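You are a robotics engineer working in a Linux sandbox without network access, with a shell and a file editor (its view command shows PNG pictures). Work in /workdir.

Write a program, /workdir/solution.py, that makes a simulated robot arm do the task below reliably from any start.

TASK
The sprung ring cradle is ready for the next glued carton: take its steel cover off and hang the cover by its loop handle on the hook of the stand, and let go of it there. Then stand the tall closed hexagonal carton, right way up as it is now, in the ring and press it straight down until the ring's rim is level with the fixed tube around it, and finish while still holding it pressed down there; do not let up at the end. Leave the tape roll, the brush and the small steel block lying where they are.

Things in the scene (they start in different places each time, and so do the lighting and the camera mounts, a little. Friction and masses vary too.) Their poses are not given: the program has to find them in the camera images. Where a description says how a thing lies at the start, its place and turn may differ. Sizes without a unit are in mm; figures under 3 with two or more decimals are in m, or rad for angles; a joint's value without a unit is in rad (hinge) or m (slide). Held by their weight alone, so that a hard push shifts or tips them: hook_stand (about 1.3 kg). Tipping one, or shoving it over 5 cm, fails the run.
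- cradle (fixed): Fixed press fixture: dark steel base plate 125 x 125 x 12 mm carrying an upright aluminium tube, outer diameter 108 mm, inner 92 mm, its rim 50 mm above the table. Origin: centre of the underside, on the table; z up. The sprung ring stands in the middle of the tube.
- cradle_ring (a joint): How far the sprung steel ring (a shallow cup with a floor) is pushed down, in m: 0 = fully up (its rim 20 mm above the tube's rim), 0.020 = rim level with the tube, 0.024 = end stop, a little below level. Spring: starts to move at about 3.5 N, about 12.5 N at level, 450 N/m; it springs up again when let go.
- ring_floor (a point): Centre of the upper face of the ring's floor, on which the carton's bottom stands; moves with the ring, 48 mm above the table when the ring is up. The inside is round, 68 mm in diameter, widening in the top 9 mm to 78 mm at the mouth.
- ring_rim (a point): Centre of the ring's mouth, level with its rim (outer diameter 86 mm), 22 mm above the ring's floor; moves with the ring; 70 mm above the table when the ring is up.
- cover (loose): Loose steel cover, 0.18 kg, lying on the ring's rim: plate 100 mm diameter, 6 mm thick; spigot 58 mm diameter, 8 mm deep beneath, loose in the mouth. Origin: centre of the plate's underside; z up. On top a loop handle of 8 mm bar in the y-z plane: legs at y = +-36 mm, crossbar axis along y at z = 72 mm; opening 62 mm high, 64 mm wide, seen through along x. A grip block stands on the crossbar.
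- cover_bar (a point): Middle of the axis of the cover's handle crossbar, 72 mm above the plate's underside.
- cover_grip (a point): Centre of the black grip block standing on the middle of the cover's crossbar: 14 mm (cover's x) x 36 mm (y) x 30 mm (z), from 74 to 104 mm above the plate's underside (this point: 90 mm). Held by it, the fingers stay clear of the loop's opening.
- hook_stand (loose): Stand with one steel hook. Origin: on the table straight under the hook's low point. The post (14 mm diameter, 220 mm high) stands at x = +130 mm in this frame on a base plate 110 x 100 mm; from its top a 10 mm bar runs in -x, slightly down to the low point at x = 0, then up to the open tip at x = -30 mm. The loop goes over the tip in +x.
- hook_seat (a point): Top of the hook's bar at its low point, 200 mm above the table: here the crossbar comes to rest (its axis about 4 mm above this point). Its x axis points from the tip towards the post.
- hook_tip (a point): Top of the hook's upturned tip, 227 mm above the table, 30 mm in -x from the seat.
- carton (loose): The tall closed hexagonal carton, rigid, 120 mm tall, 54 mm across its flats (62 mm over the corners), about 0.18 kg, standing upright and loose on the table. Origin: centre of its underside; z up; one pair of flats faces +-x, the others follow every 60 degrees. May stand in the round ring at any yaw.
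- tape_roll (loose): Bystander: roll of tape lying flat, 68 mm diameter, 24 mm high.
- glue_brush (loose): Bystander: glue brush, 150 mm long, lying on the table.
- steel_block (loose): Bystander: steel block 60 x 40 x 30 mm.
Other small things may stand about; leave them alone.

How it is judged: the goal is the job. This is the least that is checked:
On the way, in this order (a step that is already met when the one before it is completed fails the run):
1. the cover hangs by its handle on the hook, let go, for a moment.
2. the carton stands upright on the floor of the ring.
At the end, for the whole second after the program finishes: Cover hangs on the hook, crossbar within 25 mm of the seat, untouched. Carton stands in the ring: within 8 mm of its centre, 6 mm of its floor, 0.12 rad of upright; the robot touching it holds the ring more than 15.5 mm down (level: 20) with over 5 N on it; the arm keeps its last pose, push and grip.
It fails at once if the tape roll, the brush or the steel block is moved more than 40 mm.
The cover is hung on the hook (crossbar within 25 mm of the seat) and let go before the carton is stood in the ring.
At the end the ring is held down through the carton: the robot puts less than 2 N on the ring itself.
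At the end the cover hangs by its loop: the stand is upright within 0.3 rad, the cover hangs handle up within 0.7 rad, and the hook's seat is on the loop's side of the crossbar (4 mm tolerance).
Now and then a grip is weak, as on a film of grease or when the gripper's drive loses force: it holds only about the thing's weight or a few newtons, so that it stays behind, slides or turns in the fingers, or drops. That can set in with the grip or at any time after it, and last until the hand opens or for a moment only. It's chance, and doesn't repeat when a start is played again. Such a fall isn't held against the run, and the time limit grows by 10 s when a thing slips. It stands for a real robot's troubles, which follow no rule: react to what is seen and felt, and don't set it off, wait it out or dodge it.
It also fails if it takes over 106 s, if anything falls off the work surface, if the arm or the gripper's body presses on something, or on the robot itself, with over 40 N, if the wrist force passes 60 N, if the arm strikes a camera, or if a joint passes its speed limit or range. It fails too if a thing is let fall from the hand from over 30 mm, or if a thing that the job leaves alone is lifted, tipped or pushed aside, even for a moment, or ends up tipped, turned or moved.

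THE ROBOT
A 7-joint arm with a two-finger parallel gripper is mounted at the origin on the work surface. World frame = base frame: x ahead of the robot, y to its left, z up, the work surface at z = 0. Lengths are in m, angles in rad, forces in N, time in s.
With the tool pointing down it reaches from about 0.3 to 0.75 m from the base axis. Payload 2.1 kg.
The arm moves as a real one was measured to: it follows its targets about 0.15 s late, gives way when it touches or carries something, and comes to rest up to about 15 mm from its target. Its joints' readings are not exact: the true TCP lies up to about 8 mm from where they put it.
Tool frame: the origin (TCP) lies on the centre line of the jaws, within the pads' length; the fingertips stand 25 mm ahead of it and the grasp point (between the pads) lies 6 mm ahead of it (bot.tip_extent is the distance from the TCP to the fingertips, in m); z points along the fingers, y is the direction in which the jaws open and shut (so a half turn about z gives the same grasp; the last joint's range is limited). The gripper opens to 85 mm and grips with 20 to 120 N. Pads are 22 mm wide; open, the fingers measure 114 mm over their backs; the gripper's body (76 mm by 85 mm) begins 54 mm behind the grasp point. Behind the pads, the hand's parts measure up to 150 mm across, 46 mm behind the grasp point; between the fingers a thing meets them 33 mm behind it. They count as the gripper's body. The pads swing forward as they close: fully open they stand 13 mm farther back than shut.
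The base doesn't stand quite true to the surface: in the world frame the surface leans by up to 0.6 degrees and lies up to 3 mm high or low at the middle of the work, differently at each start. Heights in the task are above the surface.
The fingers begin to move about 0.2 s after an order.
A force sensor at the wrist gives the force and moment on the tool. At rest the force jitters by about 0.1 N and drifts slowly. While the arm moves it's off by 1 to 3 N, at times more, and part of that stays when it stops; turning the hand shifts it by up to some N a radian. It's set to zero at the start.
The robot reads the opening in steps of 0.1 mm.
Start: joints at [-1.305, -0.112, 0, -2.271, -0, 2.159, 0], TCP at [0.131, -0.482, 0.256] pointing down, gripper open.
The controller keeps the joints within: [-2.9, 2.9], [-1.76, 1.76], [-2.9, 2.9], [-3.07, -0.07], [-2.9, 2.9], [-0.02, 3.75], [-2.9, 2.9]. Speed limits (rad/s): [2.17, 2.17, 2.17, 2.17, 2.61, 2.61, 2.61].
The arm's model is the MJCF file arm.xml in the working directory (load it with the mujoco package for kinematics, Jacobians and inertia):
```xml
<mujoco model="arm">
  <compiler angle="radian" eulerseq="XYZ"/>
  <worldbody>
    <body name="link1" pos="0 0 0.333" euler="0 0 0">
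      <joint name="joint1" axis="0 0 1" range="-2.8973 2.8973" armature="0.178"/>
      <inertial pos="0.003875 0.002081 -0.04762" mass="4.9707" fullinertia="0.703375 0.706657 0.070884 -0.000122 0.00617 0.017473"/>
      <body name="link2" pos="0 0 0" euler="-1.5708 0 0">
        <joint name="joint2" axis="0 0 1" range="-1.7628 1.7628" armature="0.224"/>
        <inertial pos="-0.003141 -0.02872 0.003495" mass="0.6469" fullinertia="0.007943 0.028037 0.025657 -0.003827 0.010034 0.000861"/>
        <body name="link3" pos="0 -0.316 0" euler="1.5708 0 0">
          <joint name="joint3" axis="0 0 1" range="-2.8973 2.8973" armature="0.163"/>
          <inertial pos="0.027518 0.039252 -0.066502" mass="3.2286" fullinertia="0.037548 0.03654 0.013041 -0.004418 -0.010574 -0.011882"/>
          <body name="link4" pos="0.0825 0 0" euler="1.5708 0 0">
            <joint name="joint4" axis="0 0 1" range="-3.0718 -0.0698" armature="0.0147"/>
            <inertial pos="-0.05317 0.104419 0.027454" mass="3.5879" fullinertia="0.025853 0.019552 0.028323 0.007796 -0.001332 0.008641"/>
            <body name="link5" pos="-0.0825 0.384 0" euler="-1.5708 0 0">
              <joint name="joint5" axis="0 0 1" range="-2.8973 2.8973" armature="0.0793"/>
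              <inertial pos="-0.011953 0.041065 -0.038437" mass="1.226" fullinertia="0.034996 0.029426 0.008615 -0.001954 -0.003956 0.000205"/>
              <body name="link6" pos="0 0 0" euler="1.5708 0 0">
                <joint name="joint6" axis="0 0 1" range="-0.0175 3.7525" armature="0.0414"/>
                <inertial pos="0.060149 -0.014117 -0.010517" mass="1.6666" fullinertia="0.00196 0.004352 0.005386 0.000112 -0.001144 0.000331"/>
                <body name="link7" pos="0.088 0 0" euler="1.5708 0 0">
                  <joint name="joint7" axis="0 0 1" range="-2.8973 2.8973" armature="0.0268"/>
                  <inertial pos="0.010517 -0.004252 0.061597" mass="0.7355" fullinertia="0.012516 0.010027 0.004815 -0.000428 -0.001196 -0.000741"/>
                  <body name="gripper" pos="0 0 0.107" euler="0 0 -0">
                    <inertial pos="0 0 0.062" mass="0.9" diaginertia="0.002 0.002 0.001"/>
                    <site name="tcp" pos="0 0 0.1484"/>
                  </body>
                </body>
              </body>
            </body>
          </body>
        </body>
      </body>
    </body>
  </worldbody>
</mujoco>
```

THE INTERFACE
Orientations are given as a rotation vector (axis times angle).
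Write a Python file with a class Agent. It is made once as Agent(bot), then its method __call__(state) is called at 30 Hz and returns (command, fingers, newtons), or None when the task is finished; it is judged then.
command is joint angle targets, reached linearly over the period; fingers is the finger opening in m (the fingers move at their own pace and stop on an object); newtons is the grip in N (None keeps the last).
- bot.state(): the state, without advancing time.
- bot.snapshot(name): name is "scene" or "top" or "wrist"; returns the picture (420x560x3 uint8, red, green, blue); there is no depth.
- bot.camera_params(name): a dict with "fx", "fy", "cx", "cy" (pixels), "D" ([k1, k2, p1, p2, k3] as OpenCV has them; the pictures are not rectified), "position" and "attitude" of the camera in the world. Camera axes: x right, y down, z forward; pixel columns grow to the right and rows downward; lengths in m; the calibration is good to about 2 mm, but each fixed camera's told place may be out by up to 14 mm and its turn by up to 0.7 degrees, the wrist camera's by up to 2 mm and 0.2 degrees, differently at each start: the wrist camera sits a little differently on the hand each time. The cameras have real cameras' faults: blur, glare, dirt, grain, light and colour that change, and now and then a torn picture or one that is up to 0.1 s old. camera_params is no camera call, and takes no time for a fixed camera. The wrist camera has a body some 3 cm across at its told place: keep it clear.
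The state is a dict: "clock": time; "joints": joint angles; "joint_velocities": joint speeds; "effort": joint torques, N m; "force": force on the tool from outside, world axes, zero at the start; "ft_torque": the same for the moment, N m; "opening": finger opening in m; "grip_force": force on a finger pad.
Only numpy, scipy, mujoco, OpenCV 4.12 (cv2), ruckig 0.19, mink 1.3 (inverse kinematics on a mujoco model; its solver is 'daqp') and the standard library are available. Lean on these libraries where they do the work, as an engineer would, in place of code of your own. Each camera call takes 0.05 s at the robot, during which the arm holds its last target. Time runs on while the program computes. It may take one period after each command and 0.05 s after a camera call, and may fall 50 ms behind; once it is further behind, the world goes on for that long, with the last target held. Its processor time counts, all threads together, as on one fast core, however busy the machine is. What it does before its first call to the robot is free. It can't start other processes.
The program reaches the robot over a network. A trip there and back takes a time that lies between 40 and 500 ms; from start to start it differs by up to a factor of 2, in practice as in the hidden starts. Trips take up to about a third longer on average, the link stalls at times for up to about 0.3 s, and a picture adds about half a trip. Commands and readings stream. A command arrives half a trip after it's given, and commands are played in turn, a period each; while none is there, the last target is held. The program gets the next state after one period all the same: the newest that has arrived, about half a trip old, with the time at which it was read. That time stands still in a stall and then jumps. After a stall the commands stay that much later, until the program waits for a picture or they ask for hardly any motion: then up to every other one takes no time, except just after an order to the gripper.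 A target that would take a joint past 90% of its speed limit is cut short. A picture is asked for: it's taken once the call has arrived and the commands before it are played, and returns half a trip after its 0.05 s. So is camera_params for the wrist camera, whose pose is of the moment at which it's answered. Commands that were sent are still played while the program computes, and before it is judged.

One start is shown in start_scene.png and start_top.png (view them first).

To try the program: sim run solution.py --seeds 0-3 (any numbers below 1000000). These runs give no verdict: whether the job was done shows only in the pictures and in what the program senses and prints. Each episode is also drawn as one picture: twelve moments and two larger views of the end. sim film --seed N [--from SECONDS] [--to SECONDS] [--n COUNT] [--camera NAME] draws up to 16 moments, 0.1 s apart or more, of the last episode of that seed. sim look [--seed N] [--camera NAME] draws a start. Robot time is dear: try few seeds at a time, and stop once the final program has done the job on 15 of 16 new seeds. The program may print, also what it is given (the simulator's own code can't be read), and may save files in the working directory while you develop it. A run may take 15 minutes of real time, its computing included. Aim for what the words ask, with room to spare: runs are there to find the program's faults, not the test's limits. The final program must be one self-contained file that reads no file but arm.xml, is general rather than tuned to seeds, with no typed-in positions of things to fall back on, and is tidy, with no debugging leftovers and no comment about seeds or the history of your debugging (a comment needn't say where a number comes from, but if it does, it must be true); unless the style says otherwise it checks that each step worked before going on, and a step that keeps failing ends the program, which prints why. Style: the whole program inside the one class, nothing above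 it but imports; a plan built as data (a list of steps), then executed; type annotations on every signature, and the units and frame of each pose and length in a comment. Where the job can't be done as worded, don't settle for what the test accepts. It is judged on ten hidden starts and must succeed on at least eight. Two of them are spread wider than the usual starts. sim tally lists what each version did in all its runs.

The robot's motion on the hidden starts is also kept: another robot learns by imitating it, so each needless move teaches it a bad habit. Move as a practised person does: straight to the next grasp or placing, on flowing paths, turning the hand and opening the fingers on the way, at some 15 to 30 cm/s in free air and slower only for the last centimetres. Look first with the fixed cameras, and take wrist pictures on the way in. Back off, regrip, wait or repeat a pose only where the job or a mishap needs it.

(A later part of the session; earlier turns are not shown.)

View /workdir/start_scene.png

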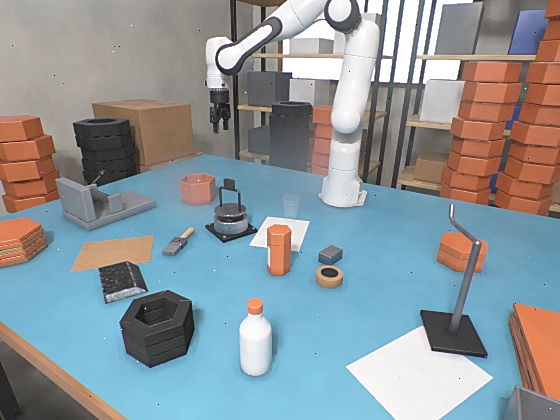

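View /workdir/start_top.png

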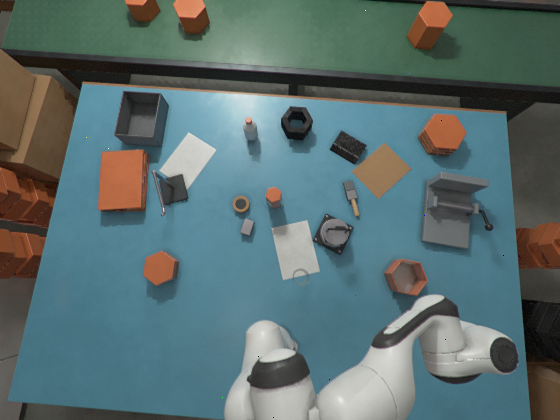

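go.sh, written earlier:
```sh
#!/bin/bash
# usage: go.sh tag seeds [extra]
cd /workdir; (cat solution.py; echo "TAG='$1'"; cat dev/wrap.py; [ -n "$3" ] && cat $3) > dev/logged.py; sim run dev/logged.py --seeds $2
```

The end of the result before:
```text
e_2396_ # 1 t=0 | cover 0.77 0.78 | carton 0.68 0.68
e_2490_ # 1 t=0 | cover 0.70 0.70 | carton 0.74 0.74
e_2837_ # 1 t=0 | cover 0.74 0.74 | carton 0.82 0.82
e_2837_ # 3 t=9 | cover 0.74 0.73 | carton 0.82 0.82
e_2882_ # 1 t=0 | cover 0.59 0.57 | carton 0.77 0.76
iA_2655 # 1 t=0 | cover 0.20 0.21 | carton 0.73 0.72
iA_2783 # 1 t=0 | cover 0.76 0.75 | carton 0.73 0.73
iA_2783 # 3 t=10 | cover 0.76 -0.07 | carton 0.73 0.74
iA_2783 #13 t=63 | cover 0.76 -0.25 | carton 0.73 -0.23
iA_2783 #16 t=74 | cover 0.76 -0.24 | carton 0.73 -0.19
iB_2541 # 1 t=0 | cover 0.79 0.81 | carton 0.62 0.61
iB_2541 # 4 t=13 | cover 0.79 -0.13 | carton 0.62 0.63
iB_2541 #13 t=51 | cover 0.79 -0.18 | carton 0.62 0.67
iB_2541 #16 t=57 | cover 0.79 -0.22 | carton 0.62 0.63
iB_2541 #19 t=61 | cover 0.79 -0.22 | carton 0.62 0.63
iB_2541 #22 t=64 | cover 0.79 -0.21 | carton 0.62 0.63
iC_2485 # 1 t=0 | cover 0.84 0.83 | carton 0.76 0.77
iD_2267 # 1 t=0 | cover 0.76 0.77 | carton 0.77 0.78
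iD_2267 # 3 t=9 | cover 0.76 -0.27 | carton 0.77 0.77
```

```bash
cd /workdir && cat > dev/lint.py <<'E'
import ast,re
s=open('solution.py').read();t=ast.parse(s)
print([type(n).__name__ for n in t.body if not isinstance(n,(ast.Import,ast.ImportFrom))])
for n in ast.walk(t):
    if isinstance(n,ast.FunctionDef):
        if n.returns is None or any(a.annotation is None and a.arg!='self' for a in n.args.args+([n.args.vararg] if n.args.vararg else [])): print('annot',n.name)
        if len(re.findall(r'\b'+n.name+r'\b',s))<2 and not n.name.startswith('__'): print('unused',n.name)
        if not ast.get_docstring(n): print('nodoc',n.name)
    if isinstance(n,ast.alias) and len(re.findall(r'\b'+(n.asname or n.name)+r'\b',s))<2: print('import',n.name)
for c in set(re.findall(r'\b[A-Z][A-Z_]{2,}\b',s)):
    if len(re.findall(r'\b'+c+r'\b',s))<2: print('const',c)
print([(i+1,len(l)) for i,l in enumerate(s.split('\n')) if len(l)>120])
E
python dev/lint.py
(cat dev/inj.py | grep -v '^FAULTS'; echo "FAULTS={'askew':.010,'offset':[.004,-.004,0],'drop carton':lambda a:a.goal[2,3]>a.homes['carton'][2,3]+.107}") > dev/f_E.py; tail -3 dev/f_E.py; dev/go.sh iE 7 dev/f_E.py
```

```text
['ClassDef']
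nodoc __init__
nodoc __call__
nodoc hold
nodoc read
nodoc pose
nodoc yaw
nodoc shifted
nodoc raised
nodoc camera_pose
nodoc fit_hanging
nodoc look
nodoc fit
nodoc seated
nodoc fit
nodoc fit
nodoc at
nodoc guess
nodoc circle
nodoc add_line
nodoc sample
const MORPH_ELLIPSE
const MORPH_OPEN
const ZYZ
[(66, 129), (181, 121), (214, 125), (243, 123), (350, 121), (393, 123), (432, 126), (444, 128), (449, 121), (458, 121), (489, 128), (722, 124), (796, 128), (802, 121), (972, 121)]
        return p
def far(a,n,d): return np.linalg.norm((a.goal-a.poses[n])[:2,3])>d
FAULTS={'askew':.010,'offset':[.004,-.004,0],'drop carton':lambda a:a.goal[2,3]>a.homes['carton'][2,3]+.107}
seed 7: ran (85.4 s, 3.97 s of it while the program computed)
  peaks (forces smoothed over 0.04 s; joint_speed as a share of its limit): {'wrist_N': 35.58, 'joint_speed': 0.32}
  printed:
      0.0 #1 cover 0.71 [ -2   8   0   0   0 977] z 70.0 tilt 0.00
      5.6 #2 covered cradle 0.75 [  5 -15   2  -6   3   7] z 2.2 tilt 0.01
      5.6 #2 handle 0.80 [ 0  1 -2 -3  1 -3] z 70.2 tilt 0.00
      11.2 #3 cover 0.77 [ 1 -2  0  7 -8  1] z 175.5 tilt 0.01
      11.2 #3 cover 0.78 [ 2 -2 -2 -6  6  0] z 173.0 tilt 0.01
      11.2 #3 stand 0.63 [5 2 6 4 2 2] z 8.2 tilt 0.00
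      #4 hook [-0.   3.8  0.   0.   0.   3.2] stand z 5.2
      INJECT askew
      release: bar [ 4.3 -0.3 -0. ] stand z 6.5 push [0.2 0.2 1.8]
      18.2 #5 cover 0.70 [  7   0   1 -32 -29  -8] z 139.6 tilt 0.04
      hangs? [5.4 0.1 1. ]
      21.1 #6 carton 0.75 [  8   7  -1  -4  -7 -24] z 0.7 tilt 0.01
      INJECT drop carton 23.3
    24.3 s: could not stand the carton in the ring: the carton slipped out of the fingers
      25.1 #7 carton 0.78 [-18  11   0   3   3   0] z 1.2 tilt 0.00
      25.1 #7 carton 0.76 [  0  -1   0   0   1 -32] z 1.2 tilt 0.00
      27.5 #8 carton 0.76 [  1  -2   1  -5  -9 -26] z 1.7 tilt 0.01
      32.8 #9 carton 0.41 [-4  3  1  6 -8 -2] z 103.8 tilt 0.01
      32.8 #9 carton 0.62 [  17   -7    2  -55 -181    1] z 104.5 tilt 0.18
      32.8 #9 cradle 0.71 [-1  1  1 -7 -5  2] z 1.4 tilt 0.01
      INJECT offset
    46.3 s: could not press the carton down: the ring pushes back with only 25.4 N
      47.9 #10 carton 0.60 [ 0  0  0 -1 -1  0] z 86.4 tilt 0.02
      47.9 #10 carton 0.73 [  21   -7    5  -61 -174    2] z 91.8 tilt 0.17
      47.9 #10 cradle 0.65 [-13   5   3  -7  -3   0] z 2.0 tilt 0.01
    61.1 s: could not press the carton down: the ring pushes back with only 31.9 N
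      62.7 #11 carton 0.58 [ 0  0  0 -3  0  0] z 87.8 tilt 0.01
      62.7 #11 carton 0.74 [  21   -7    5  -61 -175    2] z 93.3 tilt 0.17
      62.7 #11 cradle 0.51 [-7  1  1 -4  0  1] z 0.9 tilt 0.00
    76.1 s: could not press the carton down: the ring pushes back with only 37.6 N
      77.8 #12 carton 0.77 [ 1 -1  0 -6 -7  1] z 84.5 tilt 0.01
      77.8 #12 carton 0.78 [  14   -5    4  -40 -112    2] z 89.0 tilt 0.11
      77.8 #12 cradle 0.29 [ 9 -8 -2  0  2  1] z -2.9 tilt 0.00
      78.6 #13 carton 0.76 [ 1 -1  0 -6 -6  1] z 94.7 tilt 0.02
      78.6 #13 carton 0.78 [  13   -5    5  -40 -112    2] z 99.5 tilt 0.13
      78.6 #13 cradle 0.29 [ 5  4 -6 -2 -2  1] z -6.7 tilt 0.00
    78.6 s: could not stand the carton in the ring: the cradle is not seen where it should be
      80.4 #14 carton 0.73 [ 1  1  0 -1 -2  1] z 98.8 tilt 0.01
      80.4 #14 carton 0.75 [  14   -4    1  -40 -112    1] z 99.7 tilt 0.11
      80.4 #14 cradle 0.30 [-11   0   5   3  -3  -1] z 3.6 tilt 0.00
      81.2 #15 carton 0.72 [ 0  0  0 -1 -1  1] z 98.8 tilt 0.00
      81.2 #15 carton 0.75 [  20   -7    6  -59 -168    1] z 104.6 tilt 0.18
      81.2 #15 cradle 0.28 [  9 -15   6   2   0   0] z 4.9 tilt 0.00
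    81.2 s: could not stand the carton in the ring: the cradle is not seen where it should be
      82.9 #16 carton 0.75 [0 0 0 0 0 2] z 98.4 tilt 0.01
      82.9 #16 carton 0.77 [  20   -7    6  -60 -168    0] z 104.1 tilt 0.17
      82.9 #16 cradle 0.30 [-11  -3  -4  -2  -2   0] z -5.0 tilt 0.00
      83.7 #17 carton 0.75 [0 0 0 0 0 2] z 98.7 tilt 0.00
      83.7 #17 carton 0.78 [  20   -7    6  -60 -168    0] z 104.5 tilt 0.18
      83.7 #17 cradle 0.30 [ 10 -13   3   2   2   0] z 2.2 tilt 0.00
    83.7 s: could not stand the carton in the ring: the cradle is not seen where it should be
    Giving up: 'stand the carton in the ring' failed 4 times.
      end: push [0. 0. 0.] depth -49.8 lag 13 grip 127
    data/run_iE_2267_0157.pkl
seed 7 drawn, picture: /workdir/pics/film_37_7.png
1 run
```

```bash
cd /workdir && cat dev/show.py dev/crop.py; python dev/show.py iE_2267:8,9,10,14
```

View /workdir/pics/z.png

View /workdir/pics/film_37_7.png

```text
import sys;sys.path.insert(0,'.')
import pickle,glob,cv2,numpy as np
from solution import Agent
A=Agent(None)
def overlay(P,fits,s=2,crop=(0,60,560,360)):
    pic,params,cam,blinds,clock,hand,held,inh=P[:8]
    v=A.make_view(pic,params,cam,blinds)
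    big=cv2.resize(np.clip(v.image*(130/np.median(pic)),0,255).astype(np.uint8) if params['D'][0] else np.clip(pic*(130/np.median(pic)),0,255).astype(np.uint8),None,fx=s,fy=s,interpolation=cv2.INTER_CUBIC)
    for k,(name,p,sc) in enumerate(fits):
        v.blinds=list(blinds)+([(held,hand@inh)] if held not in (None,name) else [])
        for u in A.project(v,A.outline(name,p,v)[0]): cv2.circle(big,tuple(np.round((u+.5)*s-.5).astype(int).tolist()),1,[(0,255,0),(255,0,0),(255,255,0)][k%3],-1)
    x,y,X,Y=crop;big=big[y*s:Y*s,x*s:X*s].copy()
    cv2.putText(big,'%.1f '%clock+' '.join('%s %.2f'%(f[0],f[2]) for f in fits),(5,15),0,.5,(255,255,255));return big
if __name__=='__main__':
    ims=[]
    for a in sys.argv[1:]:
        f,idx=a.split(':');L,P,F=pickle.load(open(glob.glob('data/run_'+f+'*')[0],'rb'))
        for i in map(int,idx.split(',')): ims.append(overlay(P[i],[x[1:4] for x in F if x[0]==i],2,(50,0,510,340) if i>1 and not P[i][1]['D'][0] else (50,120,510,400)))
    ims+=[ims[0]*0]*(len(ims)%2)
    cv2.imwrite('pics/z.png',np.vstack([np.hstack(ims[i:i+2]) for i in range(0,len(ims),2)])[...,::-1])
import sys;sys.path.insert(0,'dev')
from show import *
ims=[]
for a in sys.argv[1:]:
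    f,idx=a.split(':');L,P,F=pickle.load(open(glob.glob('data/run_'+f+'*')[0],'rb'))
    for i in map(int,idx.split(',')):
        fs={}
        for x in F:
            if x[0]==i: fs.setdefault(x[1],x[1:4])
        ims.append(overlay(P[i],list(fs.values()),3,(205,150,355,335)))
ims+=[ims[0]*0]*(-len(ims)%4)
cv2.imwrite('pics/z.png',np.vstack([np.hstack(ims[i:i+4]) for i in range(0,len(ims),4)])[...,::-1])
```

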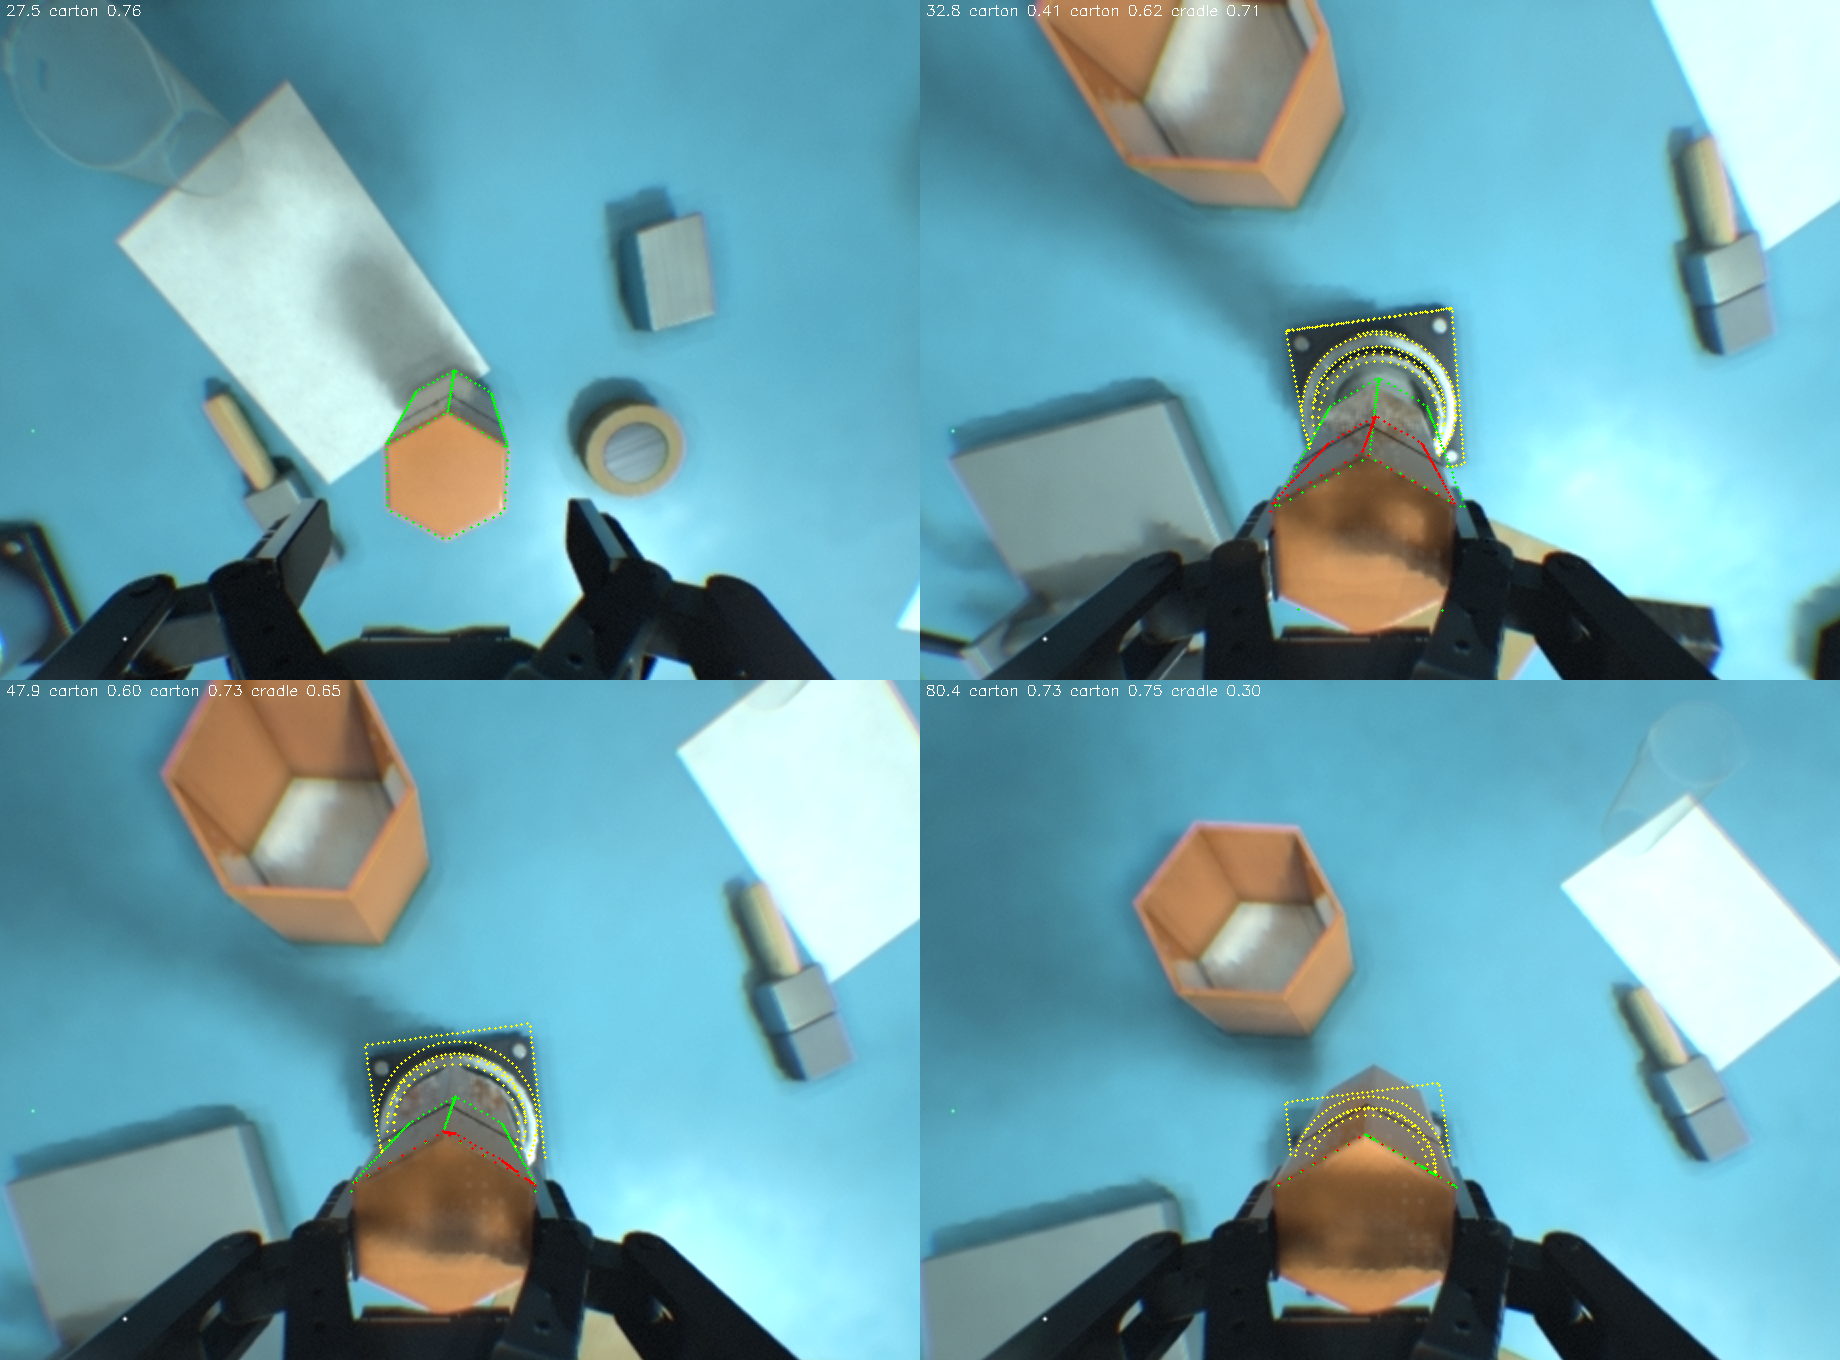

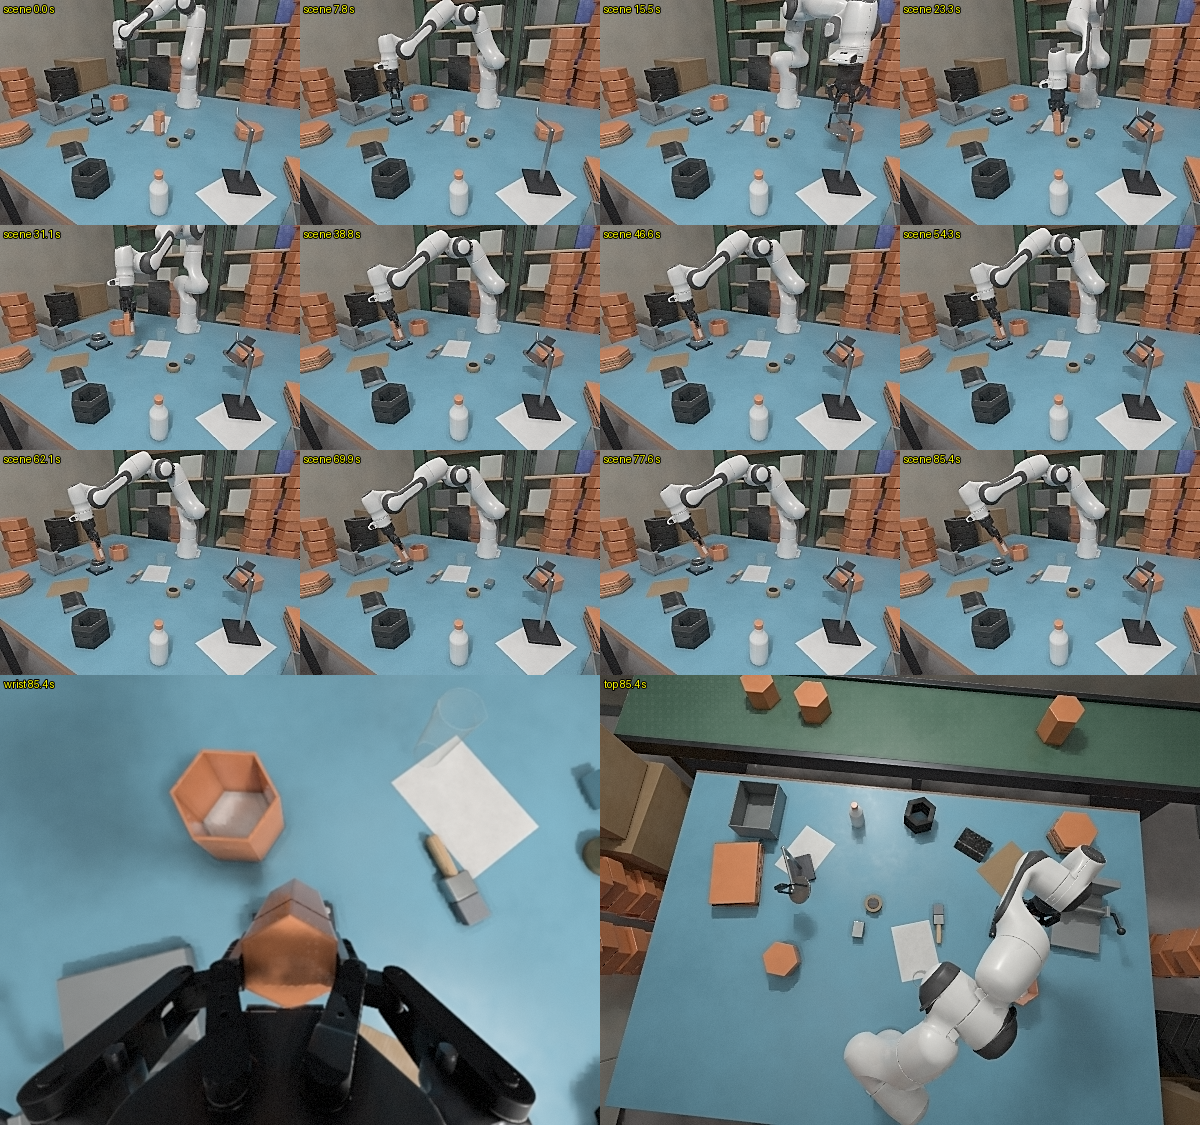

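```bash
cd /workdir && python dev/show.py iE_2267:4,5; sim film --seed 7 --from 16.5 --to 21 --n 12 --camera scene; python - <<'E'
import sys;sys.path.insert(0,'dev')
from show import *
L,P,F=pickle.load(open(glob.glob('data/run_iE_2267*')[0],'rb'))
v=A.make_view(*P[8][:4])
def ray(u): return np.linalg.solve(v.lens,np.r_[u,1.])
r=ray([147,75]);b=v.eye-r*v.eye[2]/r[2];print(b)
r=ray([95,45]);t=(b[:2]-v.eye[:2])@r[:2]/(r[:2]@r[:2]);print(v.eye+t*r)
E
```

View /workdir/pics/z.png

```text
picture: /workdir/pics/part_5_7.png
[ 0.25837811 -0.09750531  0.        ]
[ 0.25791031 -0.09701634  0.07317308]
```

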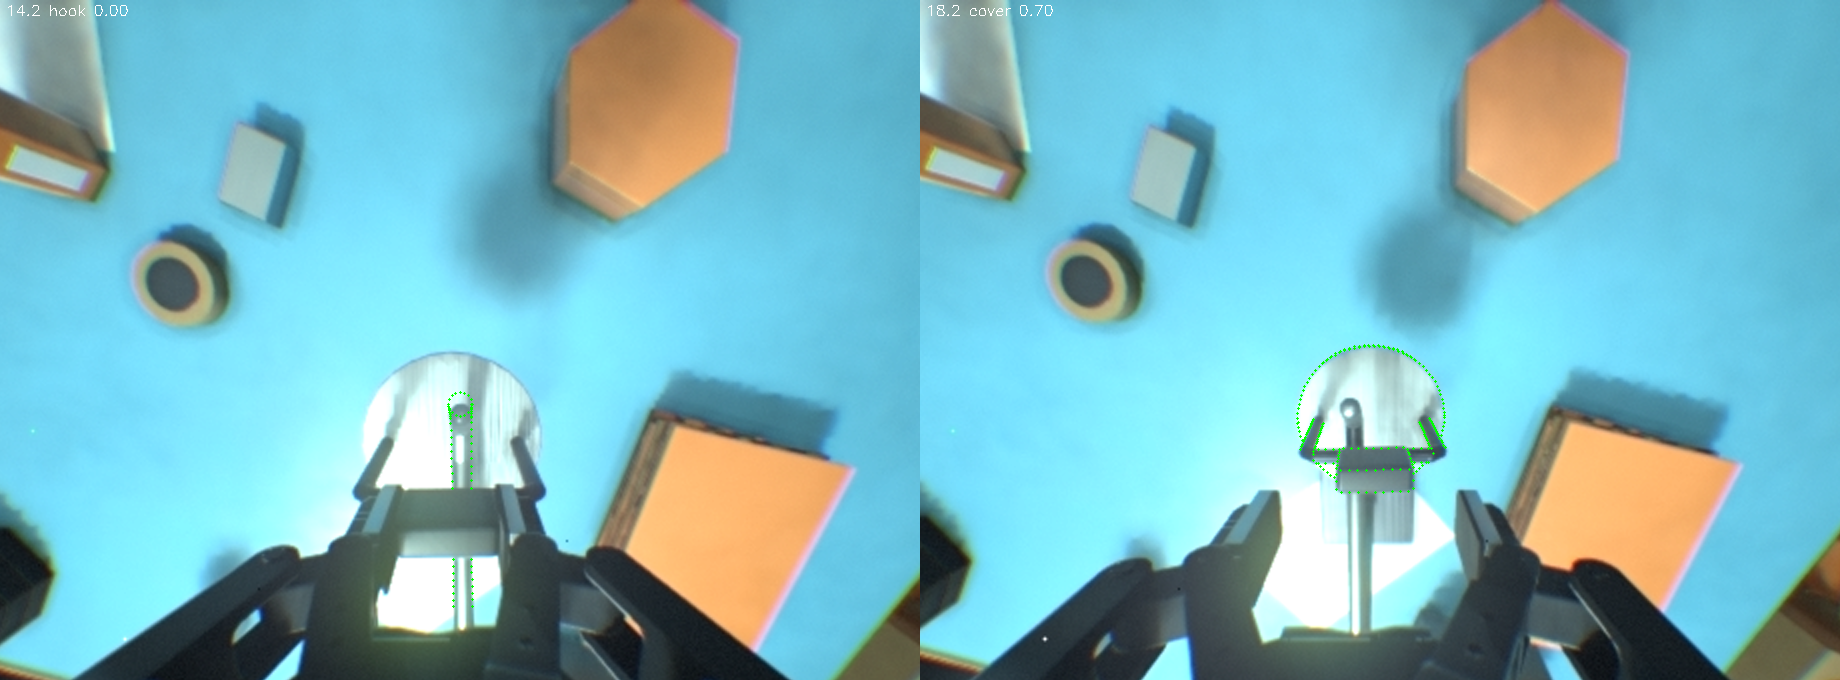

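View /workdir/pics/part_5_7.png

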